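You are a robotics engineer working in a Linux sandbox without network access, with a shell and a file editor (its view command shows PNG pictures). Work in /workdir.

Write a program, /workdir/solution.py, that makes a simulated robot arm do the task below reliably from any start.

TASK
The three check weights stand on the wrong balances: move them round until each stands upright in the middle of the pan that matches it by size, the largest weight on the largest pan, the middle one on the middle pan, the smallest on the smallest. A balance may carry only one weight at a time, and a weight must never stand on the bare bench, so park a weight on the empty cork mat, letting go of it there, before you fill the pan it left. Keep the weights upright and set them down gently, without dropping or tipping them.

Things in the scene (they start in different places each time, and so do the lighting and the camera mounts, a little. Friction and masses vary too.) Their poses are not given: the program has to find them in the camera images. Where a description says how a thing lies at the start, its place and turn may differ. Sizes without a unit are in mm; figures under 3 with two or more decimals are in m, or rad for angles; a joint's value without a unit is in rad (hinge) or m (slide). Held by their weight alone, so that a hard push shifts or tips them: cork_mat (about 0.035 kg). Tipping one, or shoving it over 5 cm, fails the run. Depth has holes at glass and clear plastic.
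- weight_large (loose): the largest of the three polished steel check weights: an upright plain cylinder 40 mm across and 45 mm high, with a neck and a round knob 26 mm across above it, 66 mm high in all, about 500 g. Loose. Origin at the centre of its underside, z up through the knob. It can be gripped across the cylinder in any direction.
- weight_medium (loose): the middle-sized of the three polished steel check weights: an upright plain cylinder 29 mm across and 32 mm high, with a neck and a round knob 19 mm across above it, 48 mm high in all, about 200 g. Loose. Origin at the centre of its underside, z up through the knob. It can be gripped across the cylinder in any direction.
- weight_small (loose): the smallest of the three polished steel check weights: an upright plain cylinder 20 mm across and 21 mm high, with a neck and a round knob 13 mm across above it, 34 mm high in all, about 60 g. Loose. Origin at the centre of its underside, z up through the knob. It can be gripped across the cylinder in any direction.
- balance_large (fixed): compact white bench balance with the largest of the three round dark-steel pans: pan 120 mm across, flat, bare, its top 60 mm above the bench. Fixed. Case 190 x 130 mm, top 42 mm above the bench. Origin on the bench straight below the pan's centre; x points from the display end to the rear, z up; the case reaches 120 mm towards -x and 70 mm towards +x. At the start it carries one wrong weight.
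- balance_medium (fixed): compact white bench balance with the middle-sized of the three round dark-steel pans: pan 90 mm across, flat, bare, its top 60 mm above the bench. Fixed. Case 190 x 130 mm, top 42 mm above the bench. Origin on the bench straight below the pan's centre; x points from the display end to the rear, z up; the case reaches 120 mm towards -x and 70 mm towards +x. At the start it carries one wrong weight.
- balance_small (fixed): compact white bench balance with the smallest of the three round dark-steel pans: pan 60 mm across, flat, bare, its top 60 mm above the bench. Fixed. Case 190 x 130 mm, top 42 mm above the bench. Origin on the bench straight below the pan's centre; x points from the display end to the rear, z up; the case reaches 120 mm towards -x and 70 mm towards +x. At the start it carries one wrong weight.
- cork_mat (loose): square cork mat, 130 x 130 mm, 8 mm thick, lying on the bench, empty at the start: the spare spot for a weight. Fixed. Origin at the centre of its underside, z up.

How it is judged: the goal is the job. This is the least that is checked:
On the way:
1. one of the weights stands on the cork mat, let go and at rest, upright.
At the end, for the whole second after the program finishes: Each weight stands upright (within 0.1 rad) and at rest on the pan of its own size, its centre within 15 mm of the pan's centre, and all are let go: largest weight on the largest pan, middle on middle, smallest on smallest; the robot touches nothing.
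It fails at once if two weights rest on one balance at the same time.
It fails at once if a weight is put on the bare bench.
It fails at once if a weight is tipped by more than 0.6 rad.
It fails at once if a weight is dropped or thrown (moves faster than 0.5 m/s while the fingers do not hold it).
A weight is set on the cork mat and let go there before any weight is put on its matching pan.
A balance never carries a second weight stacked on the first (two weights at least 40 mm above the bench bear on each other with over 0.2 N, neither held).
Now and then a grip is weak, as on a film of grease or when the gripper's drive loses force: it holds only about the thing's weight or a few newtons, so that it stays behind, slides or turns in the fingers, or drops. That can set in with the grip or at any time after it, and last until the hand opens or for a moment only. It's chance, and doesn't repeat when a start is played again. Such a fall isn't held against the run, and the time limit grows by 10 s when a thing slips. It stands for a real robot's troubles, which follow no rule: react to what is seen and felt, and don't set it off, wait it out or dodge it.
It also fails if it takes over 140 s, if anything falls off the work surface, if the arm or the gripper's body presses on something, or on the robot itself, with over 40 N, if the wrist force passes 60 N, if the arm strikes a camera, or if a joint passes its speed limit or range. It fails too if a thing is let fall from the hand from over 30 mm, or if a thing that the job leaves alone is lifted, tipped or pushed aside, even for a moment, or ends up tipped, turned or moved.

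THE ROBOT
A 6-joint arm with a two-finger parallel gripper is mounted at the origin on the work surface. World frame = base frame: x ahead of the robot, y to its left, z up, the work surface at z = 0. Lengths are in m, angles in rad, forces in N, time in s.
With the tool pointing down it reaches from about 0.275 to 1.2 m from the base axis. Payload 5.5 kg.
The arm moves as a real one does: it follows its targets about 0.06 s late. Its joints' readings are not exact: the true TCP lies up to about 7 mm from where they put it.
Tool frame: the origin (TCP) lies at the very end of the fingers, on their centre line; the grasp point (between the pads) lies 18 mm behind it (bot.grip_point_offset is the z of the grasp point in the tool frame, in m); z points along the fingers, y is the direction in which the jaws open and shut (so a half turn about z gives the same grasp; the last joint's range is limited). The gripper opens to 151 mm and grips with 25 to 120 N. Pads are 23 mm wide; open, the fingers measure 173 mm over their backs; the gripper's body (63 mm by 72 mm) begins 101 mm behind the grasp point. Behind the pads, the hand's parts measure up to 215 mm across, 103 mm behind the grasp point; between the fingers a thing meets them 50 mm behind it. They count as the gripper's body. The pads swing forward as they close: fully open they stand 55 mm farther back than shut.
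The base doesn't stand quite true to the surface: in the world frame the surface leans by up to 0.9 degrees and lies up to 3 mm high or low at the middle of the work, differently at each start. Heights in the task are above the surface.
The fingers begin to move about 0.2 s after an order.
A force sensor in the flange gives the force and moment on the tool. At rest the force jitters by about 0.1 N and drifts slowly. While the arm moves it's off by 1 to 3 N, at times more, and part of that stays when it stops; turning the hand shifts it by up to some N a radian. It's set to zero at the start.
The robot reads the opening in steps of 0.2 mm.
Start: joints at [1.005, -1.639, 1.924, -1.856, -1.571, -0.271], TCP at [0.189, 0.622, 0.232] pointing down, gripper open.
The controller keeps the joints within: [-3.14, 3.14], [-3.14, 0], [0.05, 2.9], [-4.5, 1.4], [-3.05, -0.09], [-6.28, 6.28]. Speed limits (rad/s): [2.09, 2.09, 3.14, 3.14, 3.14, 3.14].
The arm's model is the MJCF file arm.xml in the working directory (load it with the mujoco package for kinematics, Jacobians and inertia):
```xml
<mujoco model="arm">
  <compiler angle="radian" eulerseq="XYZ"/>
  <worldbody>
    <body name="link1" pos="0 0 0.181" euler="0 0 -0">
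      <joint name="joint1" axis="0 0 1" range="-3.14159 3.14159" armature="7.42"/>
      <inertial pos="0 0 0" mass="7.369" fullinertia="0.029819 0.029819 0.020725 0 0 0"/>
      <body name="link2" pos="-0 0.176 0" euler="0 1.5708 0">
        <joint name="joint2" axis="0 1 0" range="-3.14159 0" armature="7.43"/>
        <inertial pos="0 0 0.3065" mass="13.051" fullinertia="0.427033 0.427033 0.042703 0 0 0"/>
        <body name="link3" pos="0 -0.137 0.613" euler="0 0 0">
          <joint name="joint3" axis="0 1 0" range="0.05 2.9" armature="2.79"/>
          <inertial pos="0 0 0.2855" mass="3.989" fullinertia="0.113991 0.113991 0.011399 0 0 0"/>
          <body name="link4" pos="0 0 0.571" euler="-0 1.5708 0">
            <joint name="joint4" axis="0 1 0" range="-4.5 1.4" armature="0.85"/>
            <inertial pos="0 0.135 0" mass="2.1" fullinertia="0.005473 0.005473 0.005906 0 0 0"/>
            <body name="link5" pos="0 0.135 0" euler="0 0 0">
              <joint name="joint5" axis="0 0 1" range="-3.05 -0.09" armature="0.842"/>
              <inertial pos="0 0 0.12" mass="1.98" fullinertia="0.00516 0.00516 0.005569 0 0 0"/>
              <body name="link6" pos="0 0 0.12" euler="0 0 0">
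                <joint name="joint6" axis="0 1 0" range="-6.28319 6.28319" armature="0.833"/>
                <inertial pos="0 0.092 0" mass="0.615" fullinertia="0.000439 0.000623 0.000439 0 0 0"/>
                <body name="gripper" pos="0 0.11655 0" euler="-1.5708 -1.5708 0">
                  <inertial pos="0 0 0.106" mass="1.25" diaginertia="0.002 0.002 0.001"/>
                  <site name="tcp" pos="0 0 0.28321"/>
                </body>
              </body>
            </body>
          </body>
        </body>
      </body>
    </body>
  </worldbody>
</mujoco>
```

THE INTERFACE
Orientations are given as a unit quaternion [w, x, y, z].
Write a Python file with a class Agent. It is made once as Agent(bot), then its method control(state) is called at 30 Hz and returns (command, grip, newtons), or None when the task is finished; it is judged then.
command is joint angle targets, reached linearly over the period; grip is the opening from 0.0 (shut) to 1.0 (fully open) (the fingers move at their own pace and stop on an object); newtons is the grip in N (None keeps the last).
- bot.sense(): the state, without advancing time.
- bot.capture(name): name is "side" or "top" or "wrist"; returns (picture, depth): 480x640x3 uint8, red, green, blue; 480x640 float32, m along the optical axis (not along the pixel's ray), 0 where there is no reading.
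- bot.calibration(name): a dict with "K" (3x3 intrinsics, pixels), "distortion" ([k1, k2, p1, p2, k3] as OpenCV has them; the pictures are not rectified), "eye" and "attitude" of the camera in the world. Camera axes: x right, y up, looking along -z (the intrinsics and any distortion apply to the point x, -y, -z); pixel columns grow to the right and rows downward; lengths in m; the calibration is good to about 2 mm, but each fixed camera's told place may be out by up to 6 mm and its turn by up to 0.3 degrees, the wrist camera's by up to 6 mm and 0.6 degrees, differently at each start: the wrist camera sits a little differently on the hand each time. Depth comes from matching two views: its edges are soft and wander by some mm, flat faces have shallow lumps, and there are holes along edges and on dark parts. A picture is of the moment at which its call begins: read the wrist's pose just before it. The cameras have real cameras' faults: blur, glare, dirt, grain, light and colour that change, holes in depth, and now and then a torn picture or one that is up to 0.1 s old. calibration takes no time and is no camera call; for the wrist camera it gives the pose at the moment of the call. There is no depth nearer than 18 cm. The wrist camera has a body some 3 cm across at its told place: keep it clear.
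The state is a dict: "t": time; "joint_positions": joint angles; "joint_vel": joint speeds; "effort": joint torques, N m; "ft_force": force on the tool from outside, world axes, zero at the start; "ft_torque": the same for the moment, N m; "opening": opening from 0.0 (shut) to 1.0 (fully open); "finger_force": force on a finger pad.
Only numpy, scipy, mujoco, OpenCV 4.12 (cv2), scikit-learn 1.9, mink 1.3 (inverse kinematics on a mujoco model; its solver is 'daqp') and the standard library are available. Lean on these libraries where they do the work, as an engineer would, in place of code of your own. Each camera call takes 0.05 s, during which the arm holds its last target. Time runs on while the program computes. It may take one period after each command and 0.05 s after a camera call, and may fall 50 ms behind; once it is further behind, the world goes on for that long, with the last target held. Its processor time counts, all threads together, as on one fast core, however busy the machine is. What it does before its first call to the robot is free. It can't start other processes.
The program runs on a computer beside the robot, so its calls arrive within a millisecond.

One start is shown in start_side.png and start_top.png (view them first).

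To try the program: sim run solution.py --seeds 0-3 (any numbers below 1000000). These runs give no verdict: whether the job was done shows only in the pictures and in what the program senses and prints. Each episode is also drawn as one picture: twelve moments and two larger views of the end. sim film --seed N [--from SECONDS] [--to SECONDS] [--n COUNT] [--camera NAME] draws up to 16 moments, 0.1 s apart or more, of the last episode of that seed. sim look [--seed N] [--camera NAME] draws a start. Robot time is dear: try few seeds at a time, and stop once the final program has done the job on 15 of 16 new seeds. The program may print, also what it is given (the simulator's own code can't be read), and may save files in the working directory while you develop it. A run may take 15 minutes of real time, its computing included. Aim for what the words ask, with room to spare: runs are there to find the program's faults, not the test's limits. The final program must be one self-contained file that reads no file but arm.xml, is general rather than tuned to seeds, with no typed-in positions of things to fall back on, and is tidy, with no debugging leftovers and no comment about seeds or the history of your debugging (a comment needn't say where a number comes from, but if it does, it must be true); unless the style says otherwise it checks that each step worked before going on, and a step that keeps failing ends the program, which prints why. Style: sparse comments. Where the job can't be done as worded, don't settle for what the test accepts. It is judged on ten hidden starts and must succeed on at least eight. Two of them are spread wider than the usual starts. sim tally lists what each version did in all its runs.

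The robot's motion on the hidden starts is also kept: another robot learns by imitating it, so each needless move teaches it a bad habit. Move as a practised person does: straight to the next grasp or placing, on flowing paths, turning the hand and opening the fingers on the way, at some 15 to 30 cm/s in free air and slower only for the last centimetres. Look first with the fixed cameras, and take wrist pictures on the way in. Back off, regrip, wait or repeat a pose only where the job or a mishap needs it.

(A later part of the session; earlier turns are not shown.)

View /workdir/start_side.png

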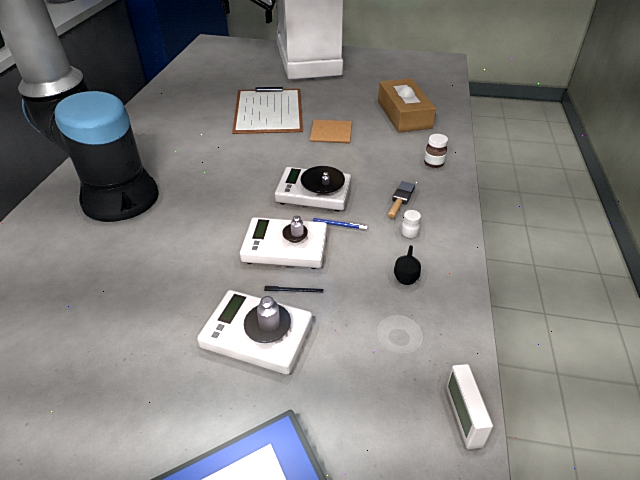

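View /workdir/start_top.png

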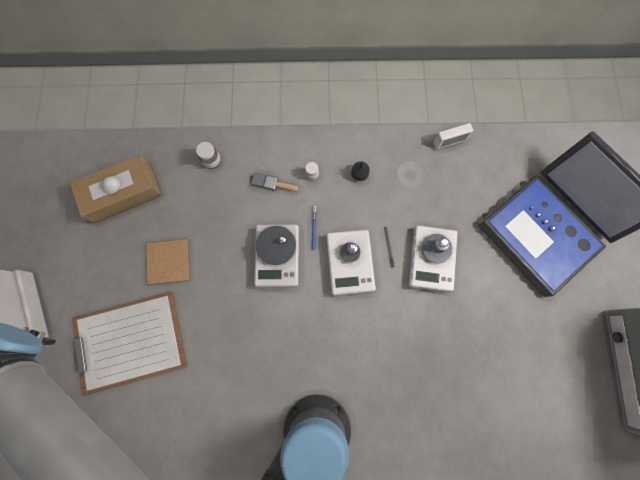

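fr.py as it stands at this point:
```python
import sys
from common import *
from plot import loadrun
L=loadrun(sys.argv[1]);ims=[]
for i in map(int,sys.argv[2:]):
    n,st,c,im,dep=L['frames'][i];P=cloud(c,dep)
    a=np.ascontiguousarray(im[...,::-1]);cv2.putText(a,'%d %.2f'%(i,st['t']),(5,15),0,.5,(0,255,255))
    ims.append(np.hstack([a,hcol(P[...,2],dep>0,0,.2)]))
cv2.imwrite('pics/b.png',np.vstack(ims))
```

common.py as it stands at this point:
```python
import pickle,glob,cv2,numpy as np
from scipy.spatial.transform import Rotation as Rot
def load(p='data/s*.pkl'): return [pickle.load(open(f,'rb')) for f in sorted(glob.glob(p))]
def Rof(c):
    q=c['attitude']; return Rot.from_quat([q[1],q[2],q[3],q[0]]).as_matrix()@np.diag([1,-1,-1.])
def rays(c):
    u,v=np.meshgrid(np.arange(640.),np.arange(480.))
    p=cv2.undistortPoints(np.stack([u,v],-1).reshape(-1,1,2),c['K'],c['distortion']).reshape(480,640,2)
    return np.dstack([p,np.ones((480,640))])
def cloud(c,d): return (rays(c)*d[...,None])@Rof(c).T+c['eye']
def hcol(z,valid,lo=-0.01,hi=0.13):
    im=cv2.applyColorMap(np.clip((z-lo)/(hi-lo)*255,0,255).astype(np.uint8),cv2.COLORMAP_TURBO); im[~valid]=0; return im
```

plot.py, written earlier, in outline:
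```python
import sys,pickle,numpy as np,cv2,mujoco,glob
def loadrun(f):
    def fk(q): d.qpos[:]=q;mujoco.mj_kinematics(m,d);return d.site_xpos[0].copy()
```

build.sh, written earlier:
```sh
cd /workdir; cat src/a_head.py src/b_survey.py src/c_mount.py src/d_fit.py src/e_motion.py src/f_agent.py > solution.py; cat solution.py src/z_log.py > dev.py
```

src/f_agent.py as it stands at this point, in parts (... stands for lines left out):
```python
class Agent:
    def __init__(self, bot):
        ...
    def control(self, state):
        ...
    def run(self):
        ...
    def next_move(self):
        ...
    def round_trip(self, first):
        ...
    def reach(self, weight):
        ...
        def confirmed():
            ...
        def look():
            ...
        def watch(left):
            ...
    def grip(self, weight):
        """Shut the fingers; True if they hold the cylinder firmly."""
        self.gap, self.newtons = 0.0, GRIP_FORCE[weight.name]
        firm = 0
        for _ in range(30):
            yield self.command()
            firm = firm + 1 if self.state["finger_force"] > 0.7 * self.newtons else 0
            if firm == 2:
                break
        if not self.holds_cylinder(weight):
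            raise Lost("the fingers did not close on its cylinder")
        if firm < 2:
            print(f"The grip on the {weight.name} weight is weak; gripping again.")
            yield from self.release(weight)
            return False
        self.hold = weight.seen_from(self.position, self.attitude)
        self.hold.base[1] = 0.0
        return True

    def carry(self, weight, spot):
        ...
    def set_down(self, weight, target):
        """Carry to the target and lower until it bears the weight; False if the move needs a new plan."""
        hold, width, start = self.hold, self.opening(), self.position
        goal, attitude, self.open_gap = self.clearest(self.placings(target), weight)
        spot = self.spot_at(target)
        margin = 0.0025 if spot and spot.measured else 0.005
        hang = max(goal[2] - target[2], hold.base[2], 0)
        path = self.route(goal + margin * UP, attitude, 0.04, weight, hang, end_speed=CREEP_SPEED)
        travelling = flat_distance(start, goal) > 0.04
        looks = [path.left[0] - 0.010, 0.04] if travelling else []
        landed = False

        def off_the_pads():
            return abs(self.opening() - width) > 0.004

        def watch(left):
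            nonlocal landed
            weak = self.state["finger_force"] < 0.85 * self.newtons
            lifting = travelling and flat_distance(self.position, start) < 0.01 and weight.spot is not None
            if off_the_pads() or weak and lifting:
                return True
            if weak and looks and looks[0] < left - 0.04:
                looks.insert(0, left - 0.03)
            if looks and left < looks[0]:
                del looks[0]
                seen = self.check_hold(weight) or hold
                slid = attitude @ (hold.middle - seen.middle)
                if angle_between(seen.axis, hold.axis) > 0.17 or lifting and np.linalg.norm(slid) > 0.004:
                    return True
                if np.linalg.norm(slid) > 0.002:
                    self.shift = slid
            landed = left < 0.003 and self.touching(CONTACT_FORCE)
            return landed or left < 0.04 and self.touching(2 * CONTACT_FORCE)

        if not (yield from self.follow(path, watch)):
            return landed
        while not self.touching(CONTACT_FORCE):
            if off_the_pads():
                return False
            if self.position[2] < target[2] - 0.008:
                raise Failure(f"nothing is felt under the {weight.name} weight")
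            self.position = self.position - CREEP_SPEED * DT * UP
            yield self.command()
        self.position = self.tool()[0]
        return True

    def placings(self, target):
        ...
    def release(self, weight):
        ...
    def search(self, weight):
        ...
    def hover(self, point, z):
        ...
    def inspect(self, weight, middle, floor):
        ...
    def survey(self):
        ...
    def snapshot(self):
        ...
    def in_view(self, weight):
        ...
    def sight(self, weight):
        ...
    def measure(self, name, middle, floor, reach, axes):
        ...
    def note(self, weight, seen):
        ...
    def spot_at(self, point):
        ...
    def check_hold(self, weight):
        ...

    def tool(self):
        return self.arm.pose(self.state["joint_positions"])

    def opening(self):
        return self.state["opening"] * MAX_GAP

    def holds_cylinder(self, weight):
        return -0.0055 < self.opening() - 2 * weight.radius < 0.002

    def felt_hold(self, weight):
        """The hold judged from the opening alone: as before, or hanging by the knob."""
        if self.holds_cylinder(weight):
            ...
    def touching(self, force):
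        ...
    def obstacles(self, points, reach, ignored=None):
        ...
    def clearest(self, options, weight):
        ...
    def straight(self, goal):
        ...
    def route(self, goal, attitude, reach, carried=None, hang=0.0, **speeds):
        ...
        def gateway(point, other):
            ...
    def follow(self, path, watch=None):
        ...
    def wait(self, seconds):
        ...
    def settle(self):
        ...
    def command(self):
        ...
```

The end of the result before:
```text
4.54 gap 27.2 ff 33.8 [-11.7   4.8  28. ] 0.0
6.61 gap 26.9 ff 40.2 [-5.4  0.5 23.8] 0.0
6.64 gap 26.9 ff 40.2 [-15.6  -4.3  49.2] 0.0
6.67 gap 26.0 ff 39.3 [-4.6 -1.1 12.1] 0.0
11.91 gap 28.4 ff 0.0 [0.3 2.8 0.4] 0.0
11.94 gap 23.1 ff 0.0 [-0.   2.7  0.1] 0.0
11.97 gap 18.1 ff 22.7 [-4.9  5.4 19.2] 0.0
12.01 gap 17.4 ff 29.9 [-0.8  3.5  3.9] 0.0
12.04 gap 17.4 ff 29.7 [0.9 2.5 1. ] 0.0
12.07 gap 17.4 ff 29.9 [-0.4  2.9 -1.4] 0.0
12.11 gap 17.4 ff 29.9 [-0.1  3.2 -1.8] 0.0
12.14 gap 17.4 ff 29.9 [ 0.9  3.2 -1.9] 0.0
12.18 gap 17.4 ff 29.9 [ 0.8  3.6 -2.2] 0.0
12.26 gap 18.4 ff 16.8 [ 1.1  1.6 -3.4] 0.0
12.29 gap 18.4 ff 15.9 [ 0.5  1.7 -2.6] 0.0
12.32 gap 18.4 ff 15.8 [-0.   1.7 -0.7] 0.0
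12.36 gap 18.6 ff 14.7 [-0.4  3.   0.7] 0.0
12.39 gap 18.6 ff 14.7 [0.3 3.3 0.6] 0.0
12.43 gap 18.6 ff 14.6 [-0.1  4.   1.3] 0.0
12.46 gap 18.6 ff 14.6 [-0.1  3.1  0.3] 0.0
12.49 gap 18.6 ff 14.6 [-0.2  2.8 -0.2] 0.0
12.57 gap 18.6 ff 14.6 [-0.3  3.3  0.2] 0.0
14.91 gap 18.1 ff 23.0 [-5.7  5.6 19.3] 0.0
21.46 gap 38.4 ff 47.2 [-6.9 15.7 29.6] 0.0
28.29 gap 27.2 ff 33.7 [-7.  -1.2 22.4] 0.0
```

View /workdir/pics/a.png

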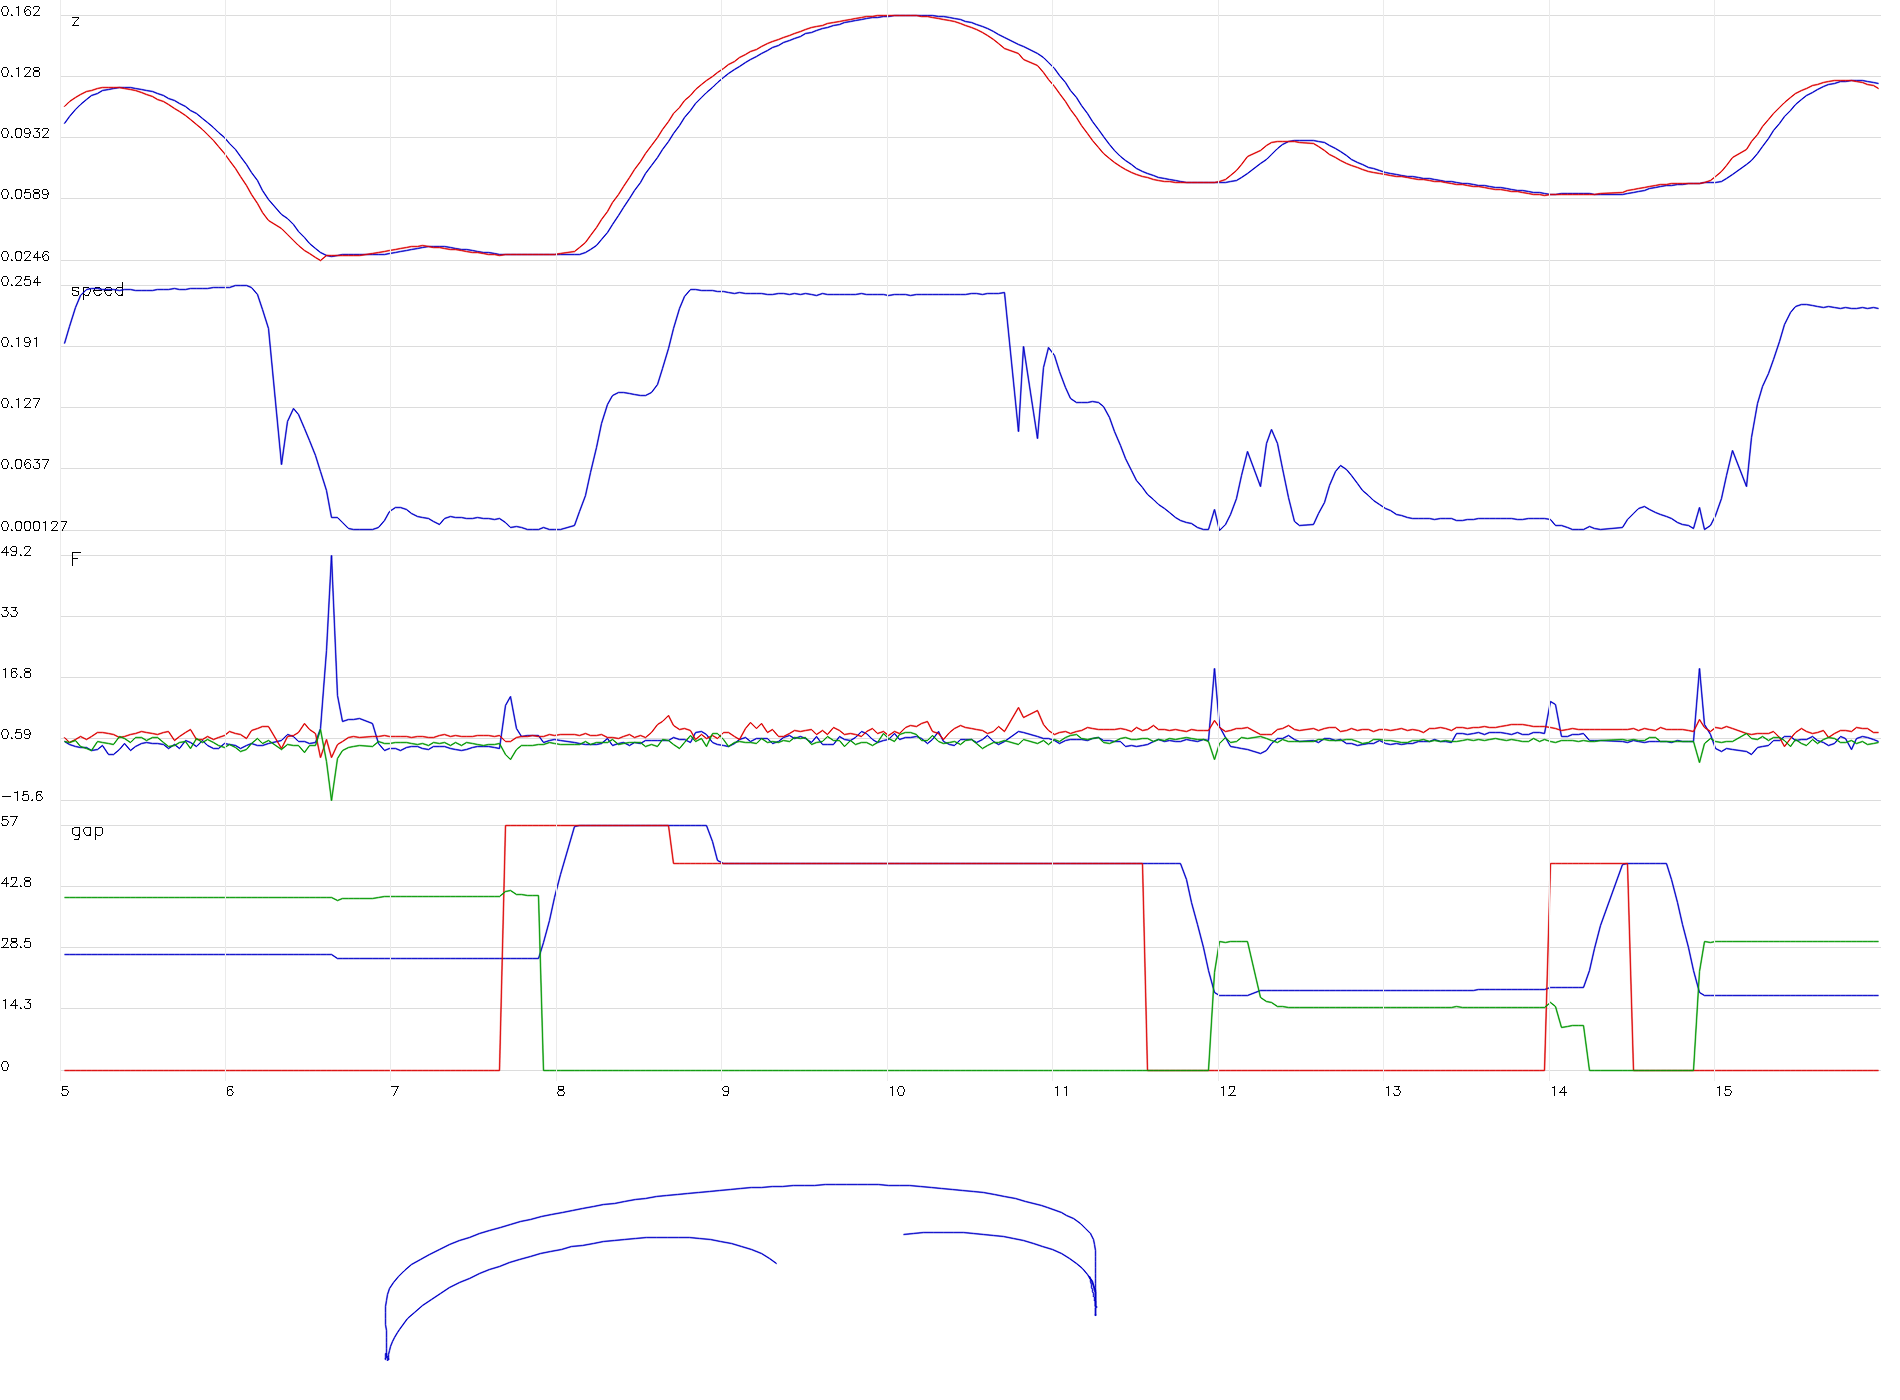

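```bash
cd /workdir; python - <<'E'
s=open('src/f_agent.py').read()
def rep(a,b):
    global s
    assert s.count(a)==1,(s.count(a),a); s=s.replace(a,b)
rep('''        landed = False
''','''        landed, weak = False, not self.firm()
''')
rep('''            nonlocal landed
            weak = self.state["finger_force"] < 0.85 * self.newtons
''','''            nonlocal landed, weak
            weakening, weak = not (weak or self.firm()), not self.firm()
''')
rep('''            if off_the_pads() or weak and lifting:
                return True
            if weak and looks and looks[0] < left - 0.04:
''','''            if off_the_pads() or weakening and (lifting or not looks):
                return True
            if weakening and looks[0] < left - 0.06:
''')
rep('''firm + 1 if self.state["finger_force"] > 0.7 * self.newtons else 0''','''firm + 1 if self.firm() else 0''')
rep('''    def holds_cylinder(''','''    def firm(self):
        return self.state["finger_force"] > 0.85 * self.newtons

    def holds_cylinder(''')
open('src/f_agent.py','w').write(s)
E
sh build.sh; rm runs/*; sim run inject.py --seeds 20-21,24-27
```

```text
seed 20: ran (10.81 s, 0.53 s of it while the program computed)
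  peaks (forces smoothed over 0.04 s; joint_speed as a share of its limit): {'wrist_N': 7.12, 'joint_speed': 0.21}
  printed:
      t=3.71 note small large pan up [542.3 351.1  57.9] off [10.3  7.1  0. ]
    The hold on the small weight has changed.
      t=5.83 note small large pan up [542.2 351.6  57.9] off [10.2  7.6  0.1]
      t=6.26 note small large pan up [542.  351.5  58. ] off [10.   7.5  0.1]
    The hold on the small weight has changed.
      t=6.91 hold (array([ 0.2,  0. , 11.9]), array([-0., -0., -1.])) [-0.   0.   6.4] frame 12
      t=8.03 note small large pan up [541.3 351.9  58.2] off [9.3 7.9 0.4]
      t=8.53 note small large pan up [541.8 352.   58.2] off [9.8 8.  0.4]
      INJECT t=8.72 small [0.542 0.352 0.065]
    The hold on the small weight has changed.
      t=9.41 hold (array([-11.9,   0. ,   1.8]), array([ 0.97, -0.  ,  0.23])) [0.  0.  6.4] frame 16
    Stopped: the small weight has turned too far in the fingers to be stood up
    log runs/r1799218962.050.pkl
seed 21: ran (25.61 s, 0.84 s of it while the program computed)
  peaks (forces smoothed over 0.04 s; joint_speed as a share of its limit): {'wrist_N': 39.52, 'joint_speed': 0.33}
  printed:
      t=4.14 note large medium pan up [610.1 343.6  59.9] off [ 6.1 -3.4  0. ]
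      t=8.51 note large cork mat up [ 536.9 -265.    12.4] off [-0.1  1.   0. ]
      t=11.12 note medium small pan up [ 563.  -117.2   62.8] off [-1.  -7.2  0. ]
      INJECT t=12.78 medium [0.587 0.158 0.143]
    Looking for the medium weight: it slipped out of the fingers
      t=14.07 measure None medium frame 14
      t=14.32 measure None medium frame 15
      t=17.40 note medium None [ 0.92 -0.39 -0.  ] [645.8 259.7  14.5] off None
    log runs/r1799218962.051.pkl
      t=22.47 note medium None [ 0.92 -0.39 -0.  ] [645.6 260.   14.5] off None
      t=22.87 hold (array([-14.7,   0. ,  11.8]), array([ 0.66, -0.  , -0.75])) [10.3  0.   5.6] frame 22
    The hold on the medium weight has changed.
      t=23.15 hold (array([16.2,  0. , 22.8]), array([-0.45, -0.  , -0.89])) [10.3  0.   5.6] frame 23
      t=23.42 hold (array([ -9.5,   0. , -12.4]), array([ 0.71, -0.  ,  0.7 ])) [16.2  0.  22.8] frame 24
    The hold on the medium weight has changed.
      t=23.87 hold (array([-10.2,   0. , -13.2]), array([ 0.72, -0.  ,  0.7 ])) [16.4  0.  22.7] frame 26
    The hold on the medium weight has changed.
      t=24.15 hold (array([-10.3,   0. , -13.1]), array([ 0.72, -0.  ,  0.7 ])) [16.4  0.  22.7] frame 27
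    Stopped: the medium weight has turned too far in the fingers to be stood up
    log runs/r1799218962.051.pkl
seed 24: ran (44.69 s, 0.57 s of it while the program computed)
  peaks (forces smoothed over 0.04 s; joint_speed as a share of its limit): {'wrist_N': 10.93, 'joint_speed': 0.37}
  printed:
      t=3.83 note small large pan up [608.1 357.4  68.9] off [11.1 14.4  0. ]
    The hold on the small weight has changed.
      t=6.27 note small large pan up [608.  357.4  69. ] off [11.  14.4  0.2]
      t=6.83 note small large pan up [608.1 357.7  69. ] off [11.1 14.7  0.1]
      t=9.67 note small cork mat up [517.8 166.   12.8] off [-0.2  0.   0. ]
      t=13.68 note large medium pan up [ 525.5 -364.9   59.1] off [-5.5  2.1  0. ]
      INJECT t=14.60 large [ 0.535 -0.27   0.133]
    Looking for the large weight: it slipped out of the fingers
      t=15.97 measure None large frame 18
      t=16.15 measure None large frame 19
      t=18.62 measure None large frame 21
      t=18.98 note large None [-0.54 -0.84  0.  ] [ 622.  -250.3   21.2] off None
    log runs/r1799218962.045.pkl
      t=23.02 note large None [-0.53 -0.85  0.  ] [ 621.6 -250.3   21.3] off None
      t=23.43 hold (array([15.8, -0. ,  6.1]), array([-0.71,  0.  , -0.71])) [17.1  0.   3.4] frame 25
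      t=26.88 hold (array([15.9,  0. ,  6. ]), array([-0.71, -0.  , -0.7 ])) [17.1  0.   3.4] frame 26
      t=28.02 note large large pan up [596.2 343.7  69.9] off [-0.8  0.7  1.1]
      t=32.81 note medium small pan up [ 552.7 -129.5   62.1] off [-3.3 -7.5  0. ]
      t=35.51 note medium medium pan up [ 531.1 -366.9   58.9] off [ 0.1  0.1 -0.2]
      t=39.34 note small cork mat up [517.7 166.4  12.9] off [-0.3  0.4  0.1]
      t=42.38 note small small pan up [ 556.4 -122.1   61.9] off [ 0.4 -0.1 -0.2]
    Each weight stands in the middle of its own pan.
    log runs/r1799218962.045.pkl
seed 25: ran (25.83 s, 0.65 s of it while the program computed)
  peaks (forces smoothed over 0.04 s; joint_speed as a share of its limit): {'wrist_N': 4.87, 'joint_speed': 0.23}
  printed:
      t=3.36 measure None medium frame 6
      t=3.51 measure None medium frame 7
      t=3.66 measure None medium frame 8
      t=3.81 measure None medium frame 9
      t=4.12 measure None medium frame 10
      t=4.12 measure None medium frame 11
      t=4.12 measure None medium frame 12
      t=4.12 measure None medium frame 13
    Looking for the medium weight: it is not seen where it was
      t=4.88 measure None medium frame 14
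      t=5.06 measure None medium frame 15
      t=7.68 measure None medium frame 17
      t=7.87 measure None medium frame 18
      t=12.03 measure None medium frame 22
      t=12.22 measure None medium frame 23
      t=17.35 measure None medium frame 27
      t=17.53 measure None medium frame 28
      t=22.60 measure None medium frame 32
      t=22.78 measure None medium frame 33
    log runs/r1799218962.076.pkl
    Stopped: the medium weight cannot be found
    log runs/r1799218962.076.pkl
seed 26: ran (37.41 s, 0.69 s of it while the program computed)
  peaks (forces smoothed over 0.04 s; joint_speed as a share of its limit): {'wrist_N': 10.14, 'joint_speed': 0.38}
  printed:
      t=5.48 note medium small pan up [ 583.2 -115.5   59.5] off [3.2 7.  0. ]
      t=9.92 note medium cork mat up [529.  468.5   5. ] off [1. 1. 0.]
      t=12.90 note small large pan up [537.2 130.8  58.1] off [-18.8  24.3   0. ]
      t=15.73 note small small pan up [ 580.4 -123.    59.5] off [ 0.4 -0.5  0. ]
      t=18.52 note large medium pan up [ 544.2 -363.5   61.2] off [-1.8  7.   0. ]
      t=22.12 note large large pan up [556.7 107.1  58.2] off [0.7 0.6 0.1]
      t=25.38 note medium cork mat up [528.5 467.7   5. ] off [0.5 0.2 0. ]
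      INJECT t=26.20 medium [0.53  0.417 0.097]
    Looking for the medium weight: it slipped out of the fingers
      t=27.50 measure None medium frame 23
      t=27.68 measure None medium frame 24
      t=30.63 note medium None [-0.22  0.98 -0.  ] [615.2 193.1  12.6] off None
    log runs/r1799218990.194.pkl
      t=35.22 note medium None [-0.22  0.98  0.  ] [615.  193.8  12.6] off None
      t=35.62 hold (array([13.3,  0. , 17.4]), array([-0.46, -0.  , -0.89])) [10.3  0.   5.6] frame 29
    The hold on the medium weight has changed.
      t=35.96 hold (array([-27.1,   0. , -19.7]), array([0.92, 0.  , 0.38])) [10.3  0.   5.6] frame 30
    Stopped: the medium weight has turned too far in the fingers to be stood up
    log runs/r1799218990.194.pkl
seed 27: ran (41.43 s, 0.5 s of it while the program computed)
  peaks (forces smoothed over 0.04 s; joint_speed as a share of its limit): {'wrist_N': 12.01, 'joint_speed': 0.23}
  printed:
      t=3.85 note medium small pan up [580.9 365.2  68.4] off [-9.1 -1.8  0. ]
      t=7.58 note medium cork mat up [579.9 -18.4  12.1] off [-0.1 -0.4  0. ]
      t=10.00 note small large pan up [523.7 136.1  64.7] off [-6.3  8.1  0. ]
      t=12.73 note small small pan up [590.9 366.9  68.2] off [ 0.9 -0.1 -0.2]
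      t=17.55 note large medium pan up [ 570.3 -372.9   61.2] off [ 3.3 -1.9  0. ]
      INJECT t=19.33 large [ 0.546 -0.068  0.143]
    Looking for the large weight: it slipped out of the fingers
      t=20.70 measure None large frame 19
      t=20.88 measure None large frame 20
      t=23.22 measure None large frame 22
      t=23.40 measure None large frame 23
      t=27.97 measure None large frame 27
      t=28.15 measure None large frame 28
      t=33.75 measure None large frame 32
      t=33.93 measure None large frame 33
      t=39.82 measure None large frame 40
      t=40.00 measure None large frame 41
    log runs/r1799219004.602.pkl
    Stopped: the large weight cannot be found
    log runs/r1799219004.602.pkl
seed 20 drawn, picture: /workdir/pics/film_33_20.png
seed 21 drawn, picture: /workdir/pics/film_33_21.png
seed 24 drawn, picture: /workdir/pics/film_33_24.png
seed 25 drawn, picture: /workdir/pics/film_33_25.png
seed 26 drawn, picture: /workdir/pics/film_33_26.png
seed 27 drawn, picture: /workdir/pics/film_33_27.png
6 run
```

```bash
cd /workdir; python fr.py runs/r1799218962.076.pkl 0 3 8 11; cp pics/b.png pics/c.png; python fr.py runs/r1799219004.602.pkl 21 22 27 32
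```

View /workdir/pics/c.png

View /workdir/pics/b.png

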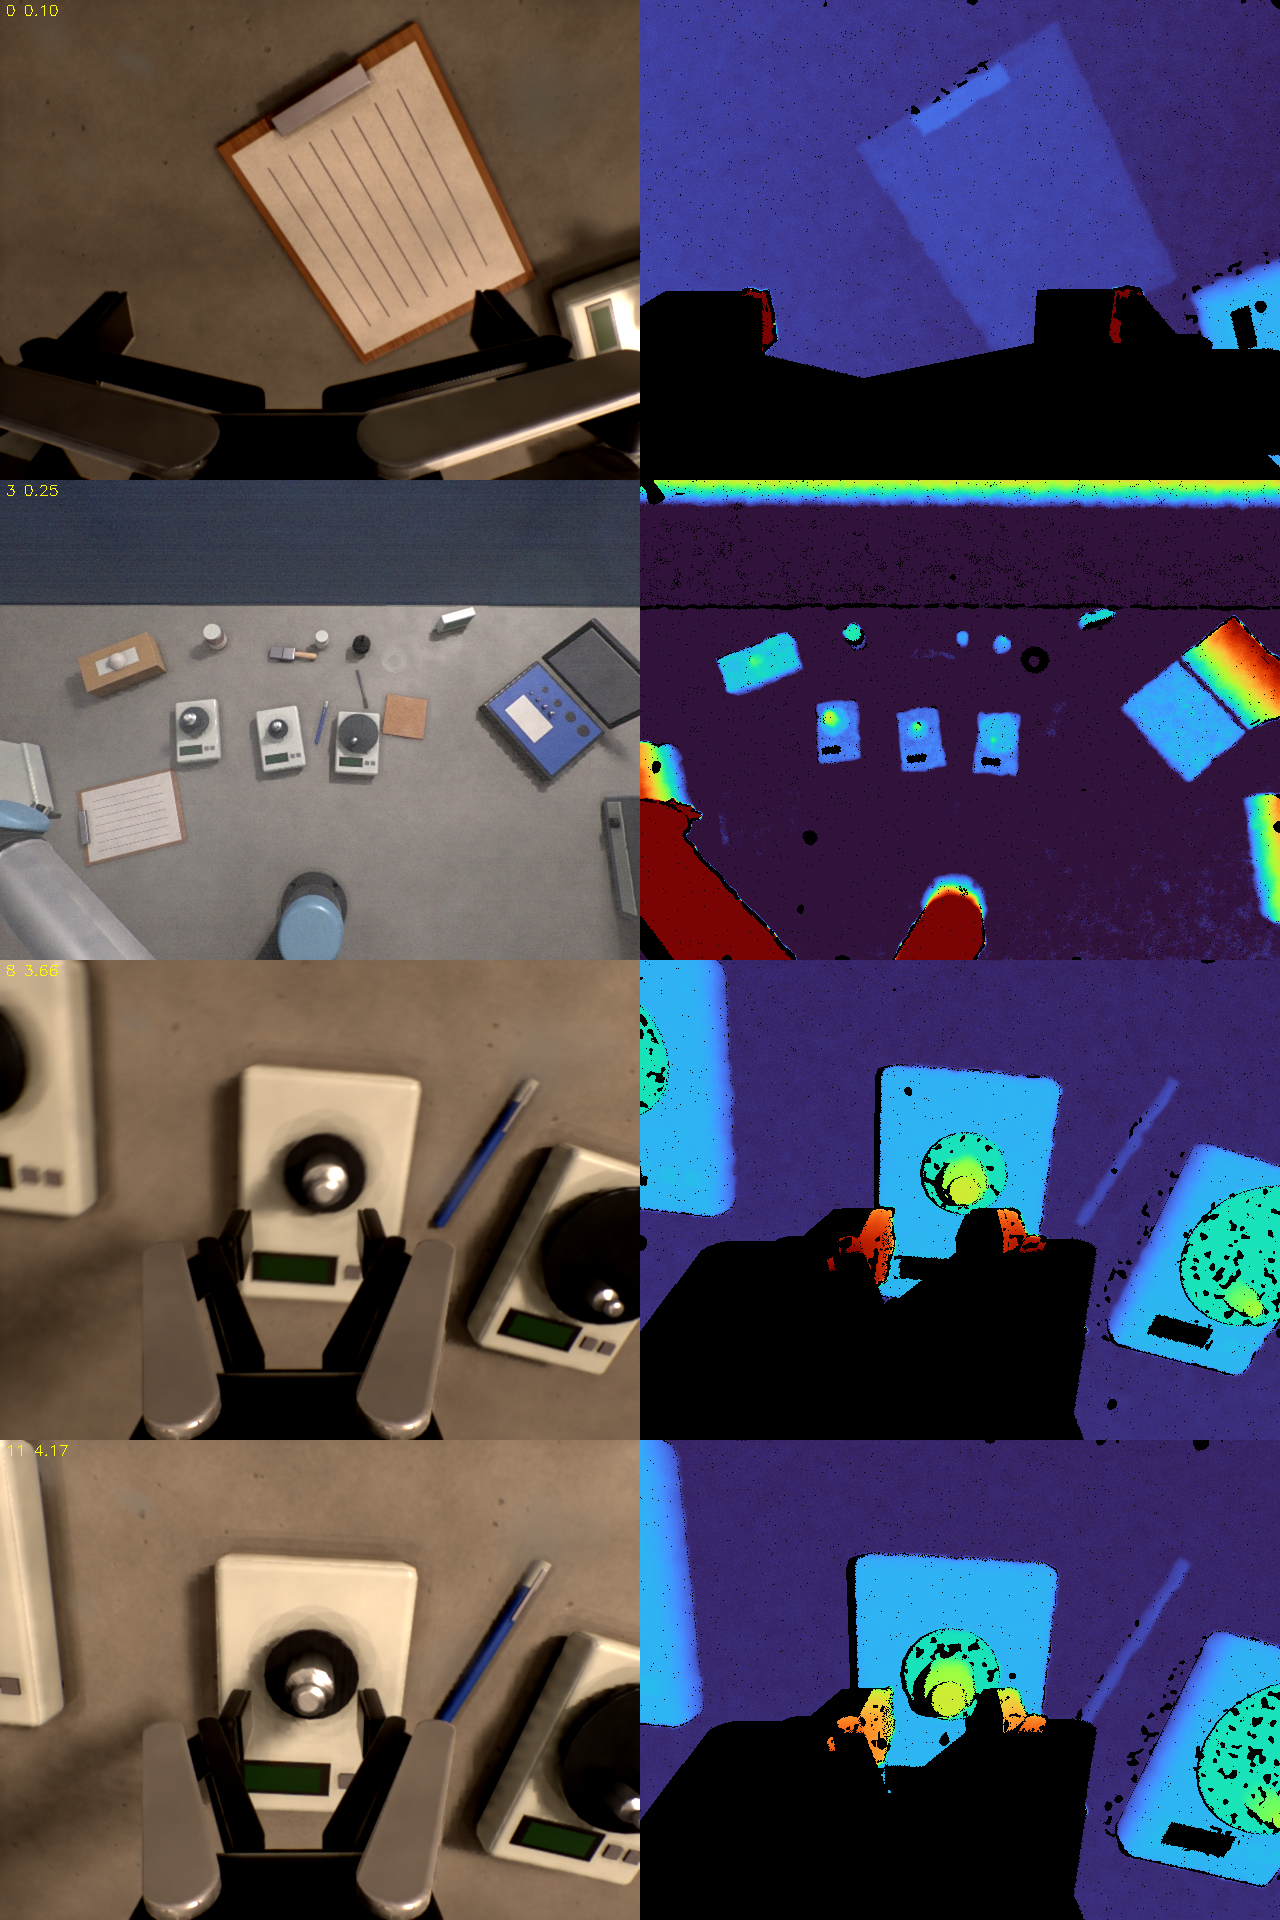

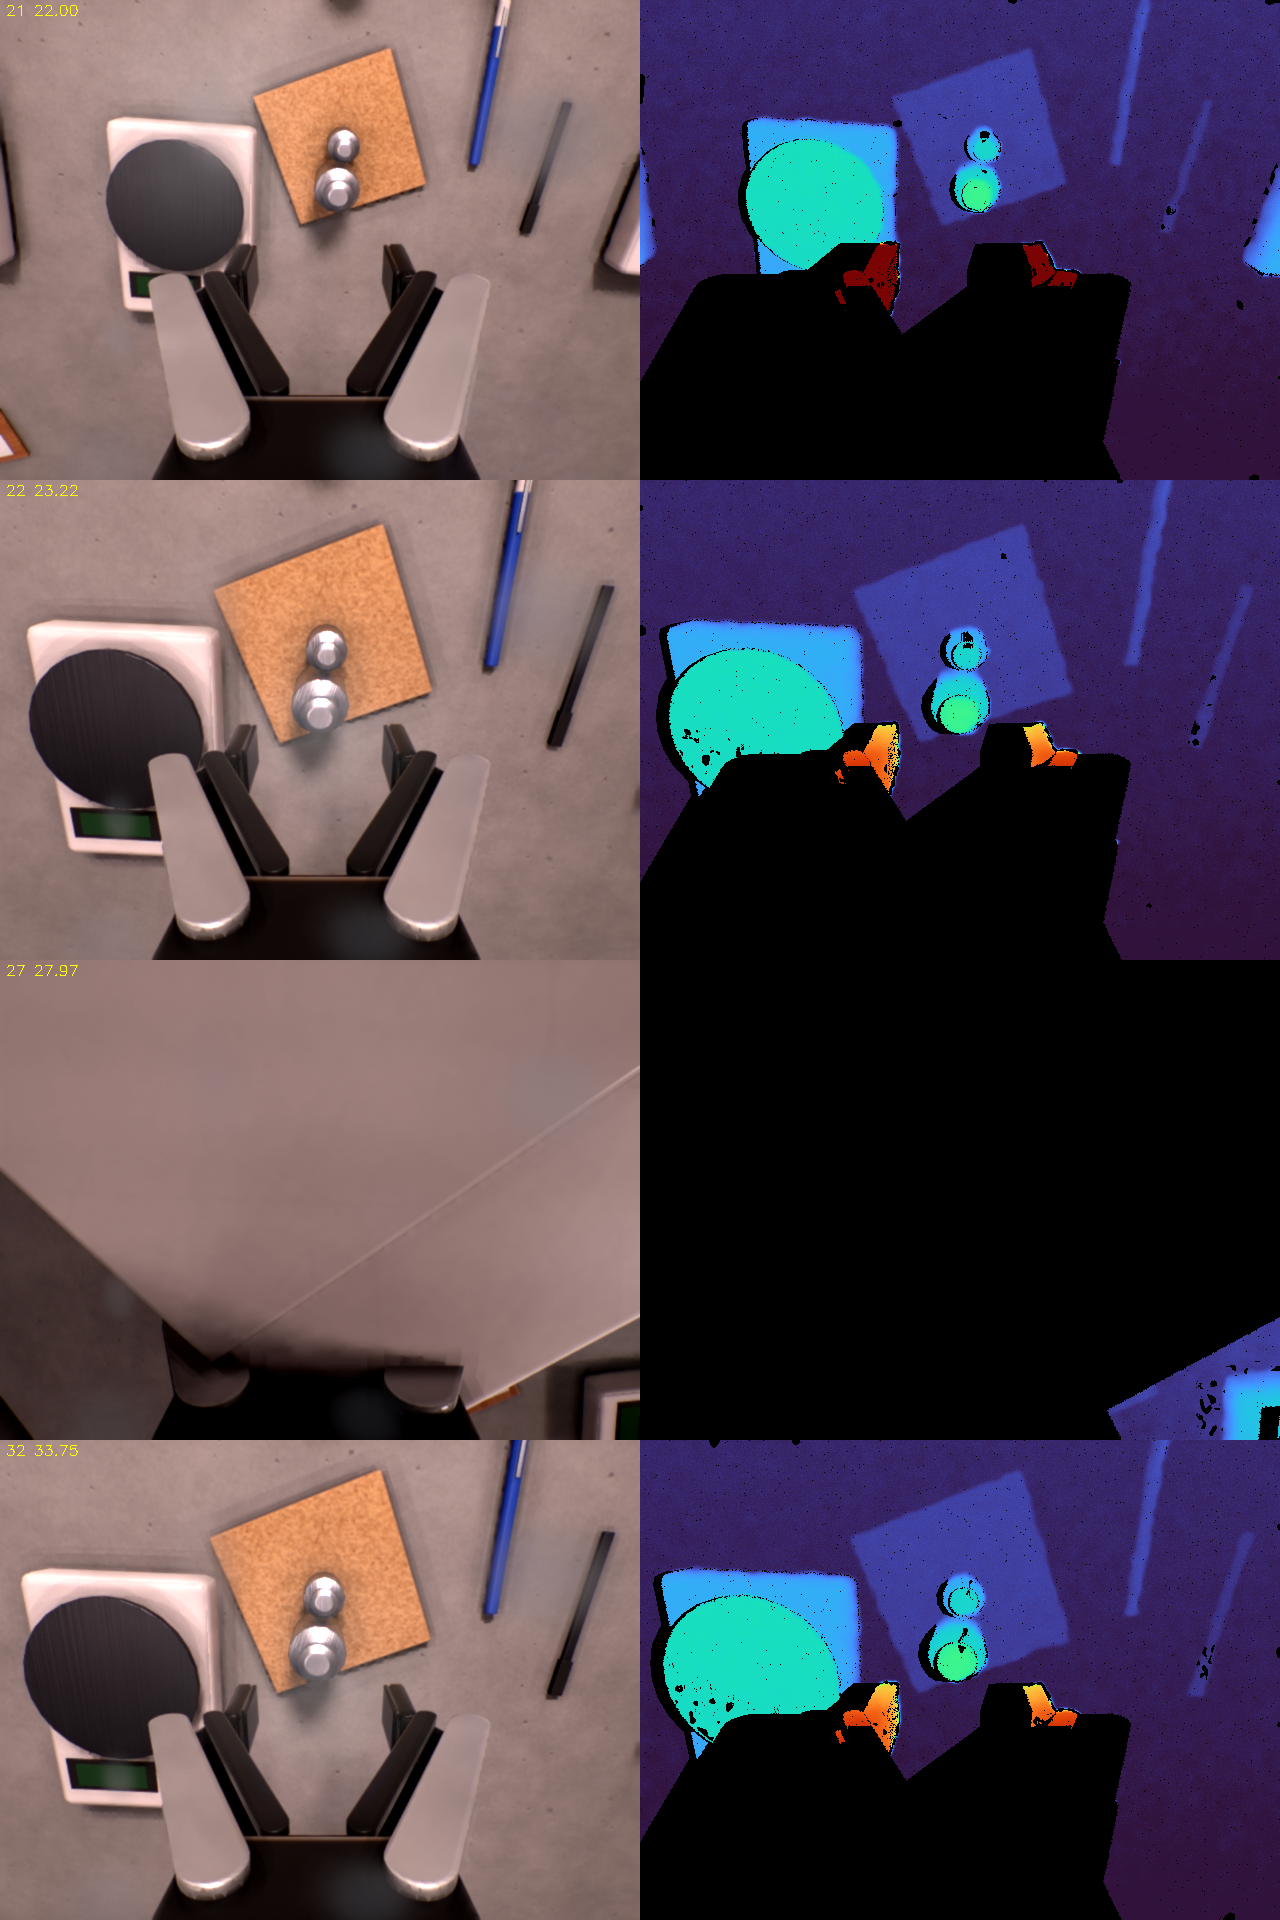

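```bash
cd /workdir; cat > fr2.py <<'E'
import sys
from common import *
from plot import loadrun
ims=[]
for arg in sys.argv[1:]:
  f,ids=arg.split(':');L=loadrun(f)
  for i in map(int,ids.split(',')):
    n,st,c,im,dep=L['frames'][i];s=np.s_[170:370,210:410]
    a=cv2.resize((255*(im[s]/255.)**.7).astype(np.uint8)[...,::-1],None,fx=2,fy=2);cv2.putText(a,'%d %.2f gap %.1f ff %.0f'%(i,st['t'],st['opening']*151,st['finger_force']),(5,15),0,.5,(0,255,255))
    ims.append(np.hstack([a,cv2.resize(hcol(dep,dep>0,.19,.28)[s],None,fx=2,fy=2)]))
if len(ims)%2: ims.append(ims[0]*0)
cv2.imwrite('pics/b.png',np.vstack([np.hstack(ims[i:i+2]) for i in range(0,len(ims),2)]))
E
python fr2.py runs/r1799218962.051.pkl:21,22,23,24 runs/r1799218990.194.pkl:28,29,30 runs/r1799218962.045.pkl:25 runs/r1799218962.050.pkl:12,16
```

View /workdir/pics/b.png

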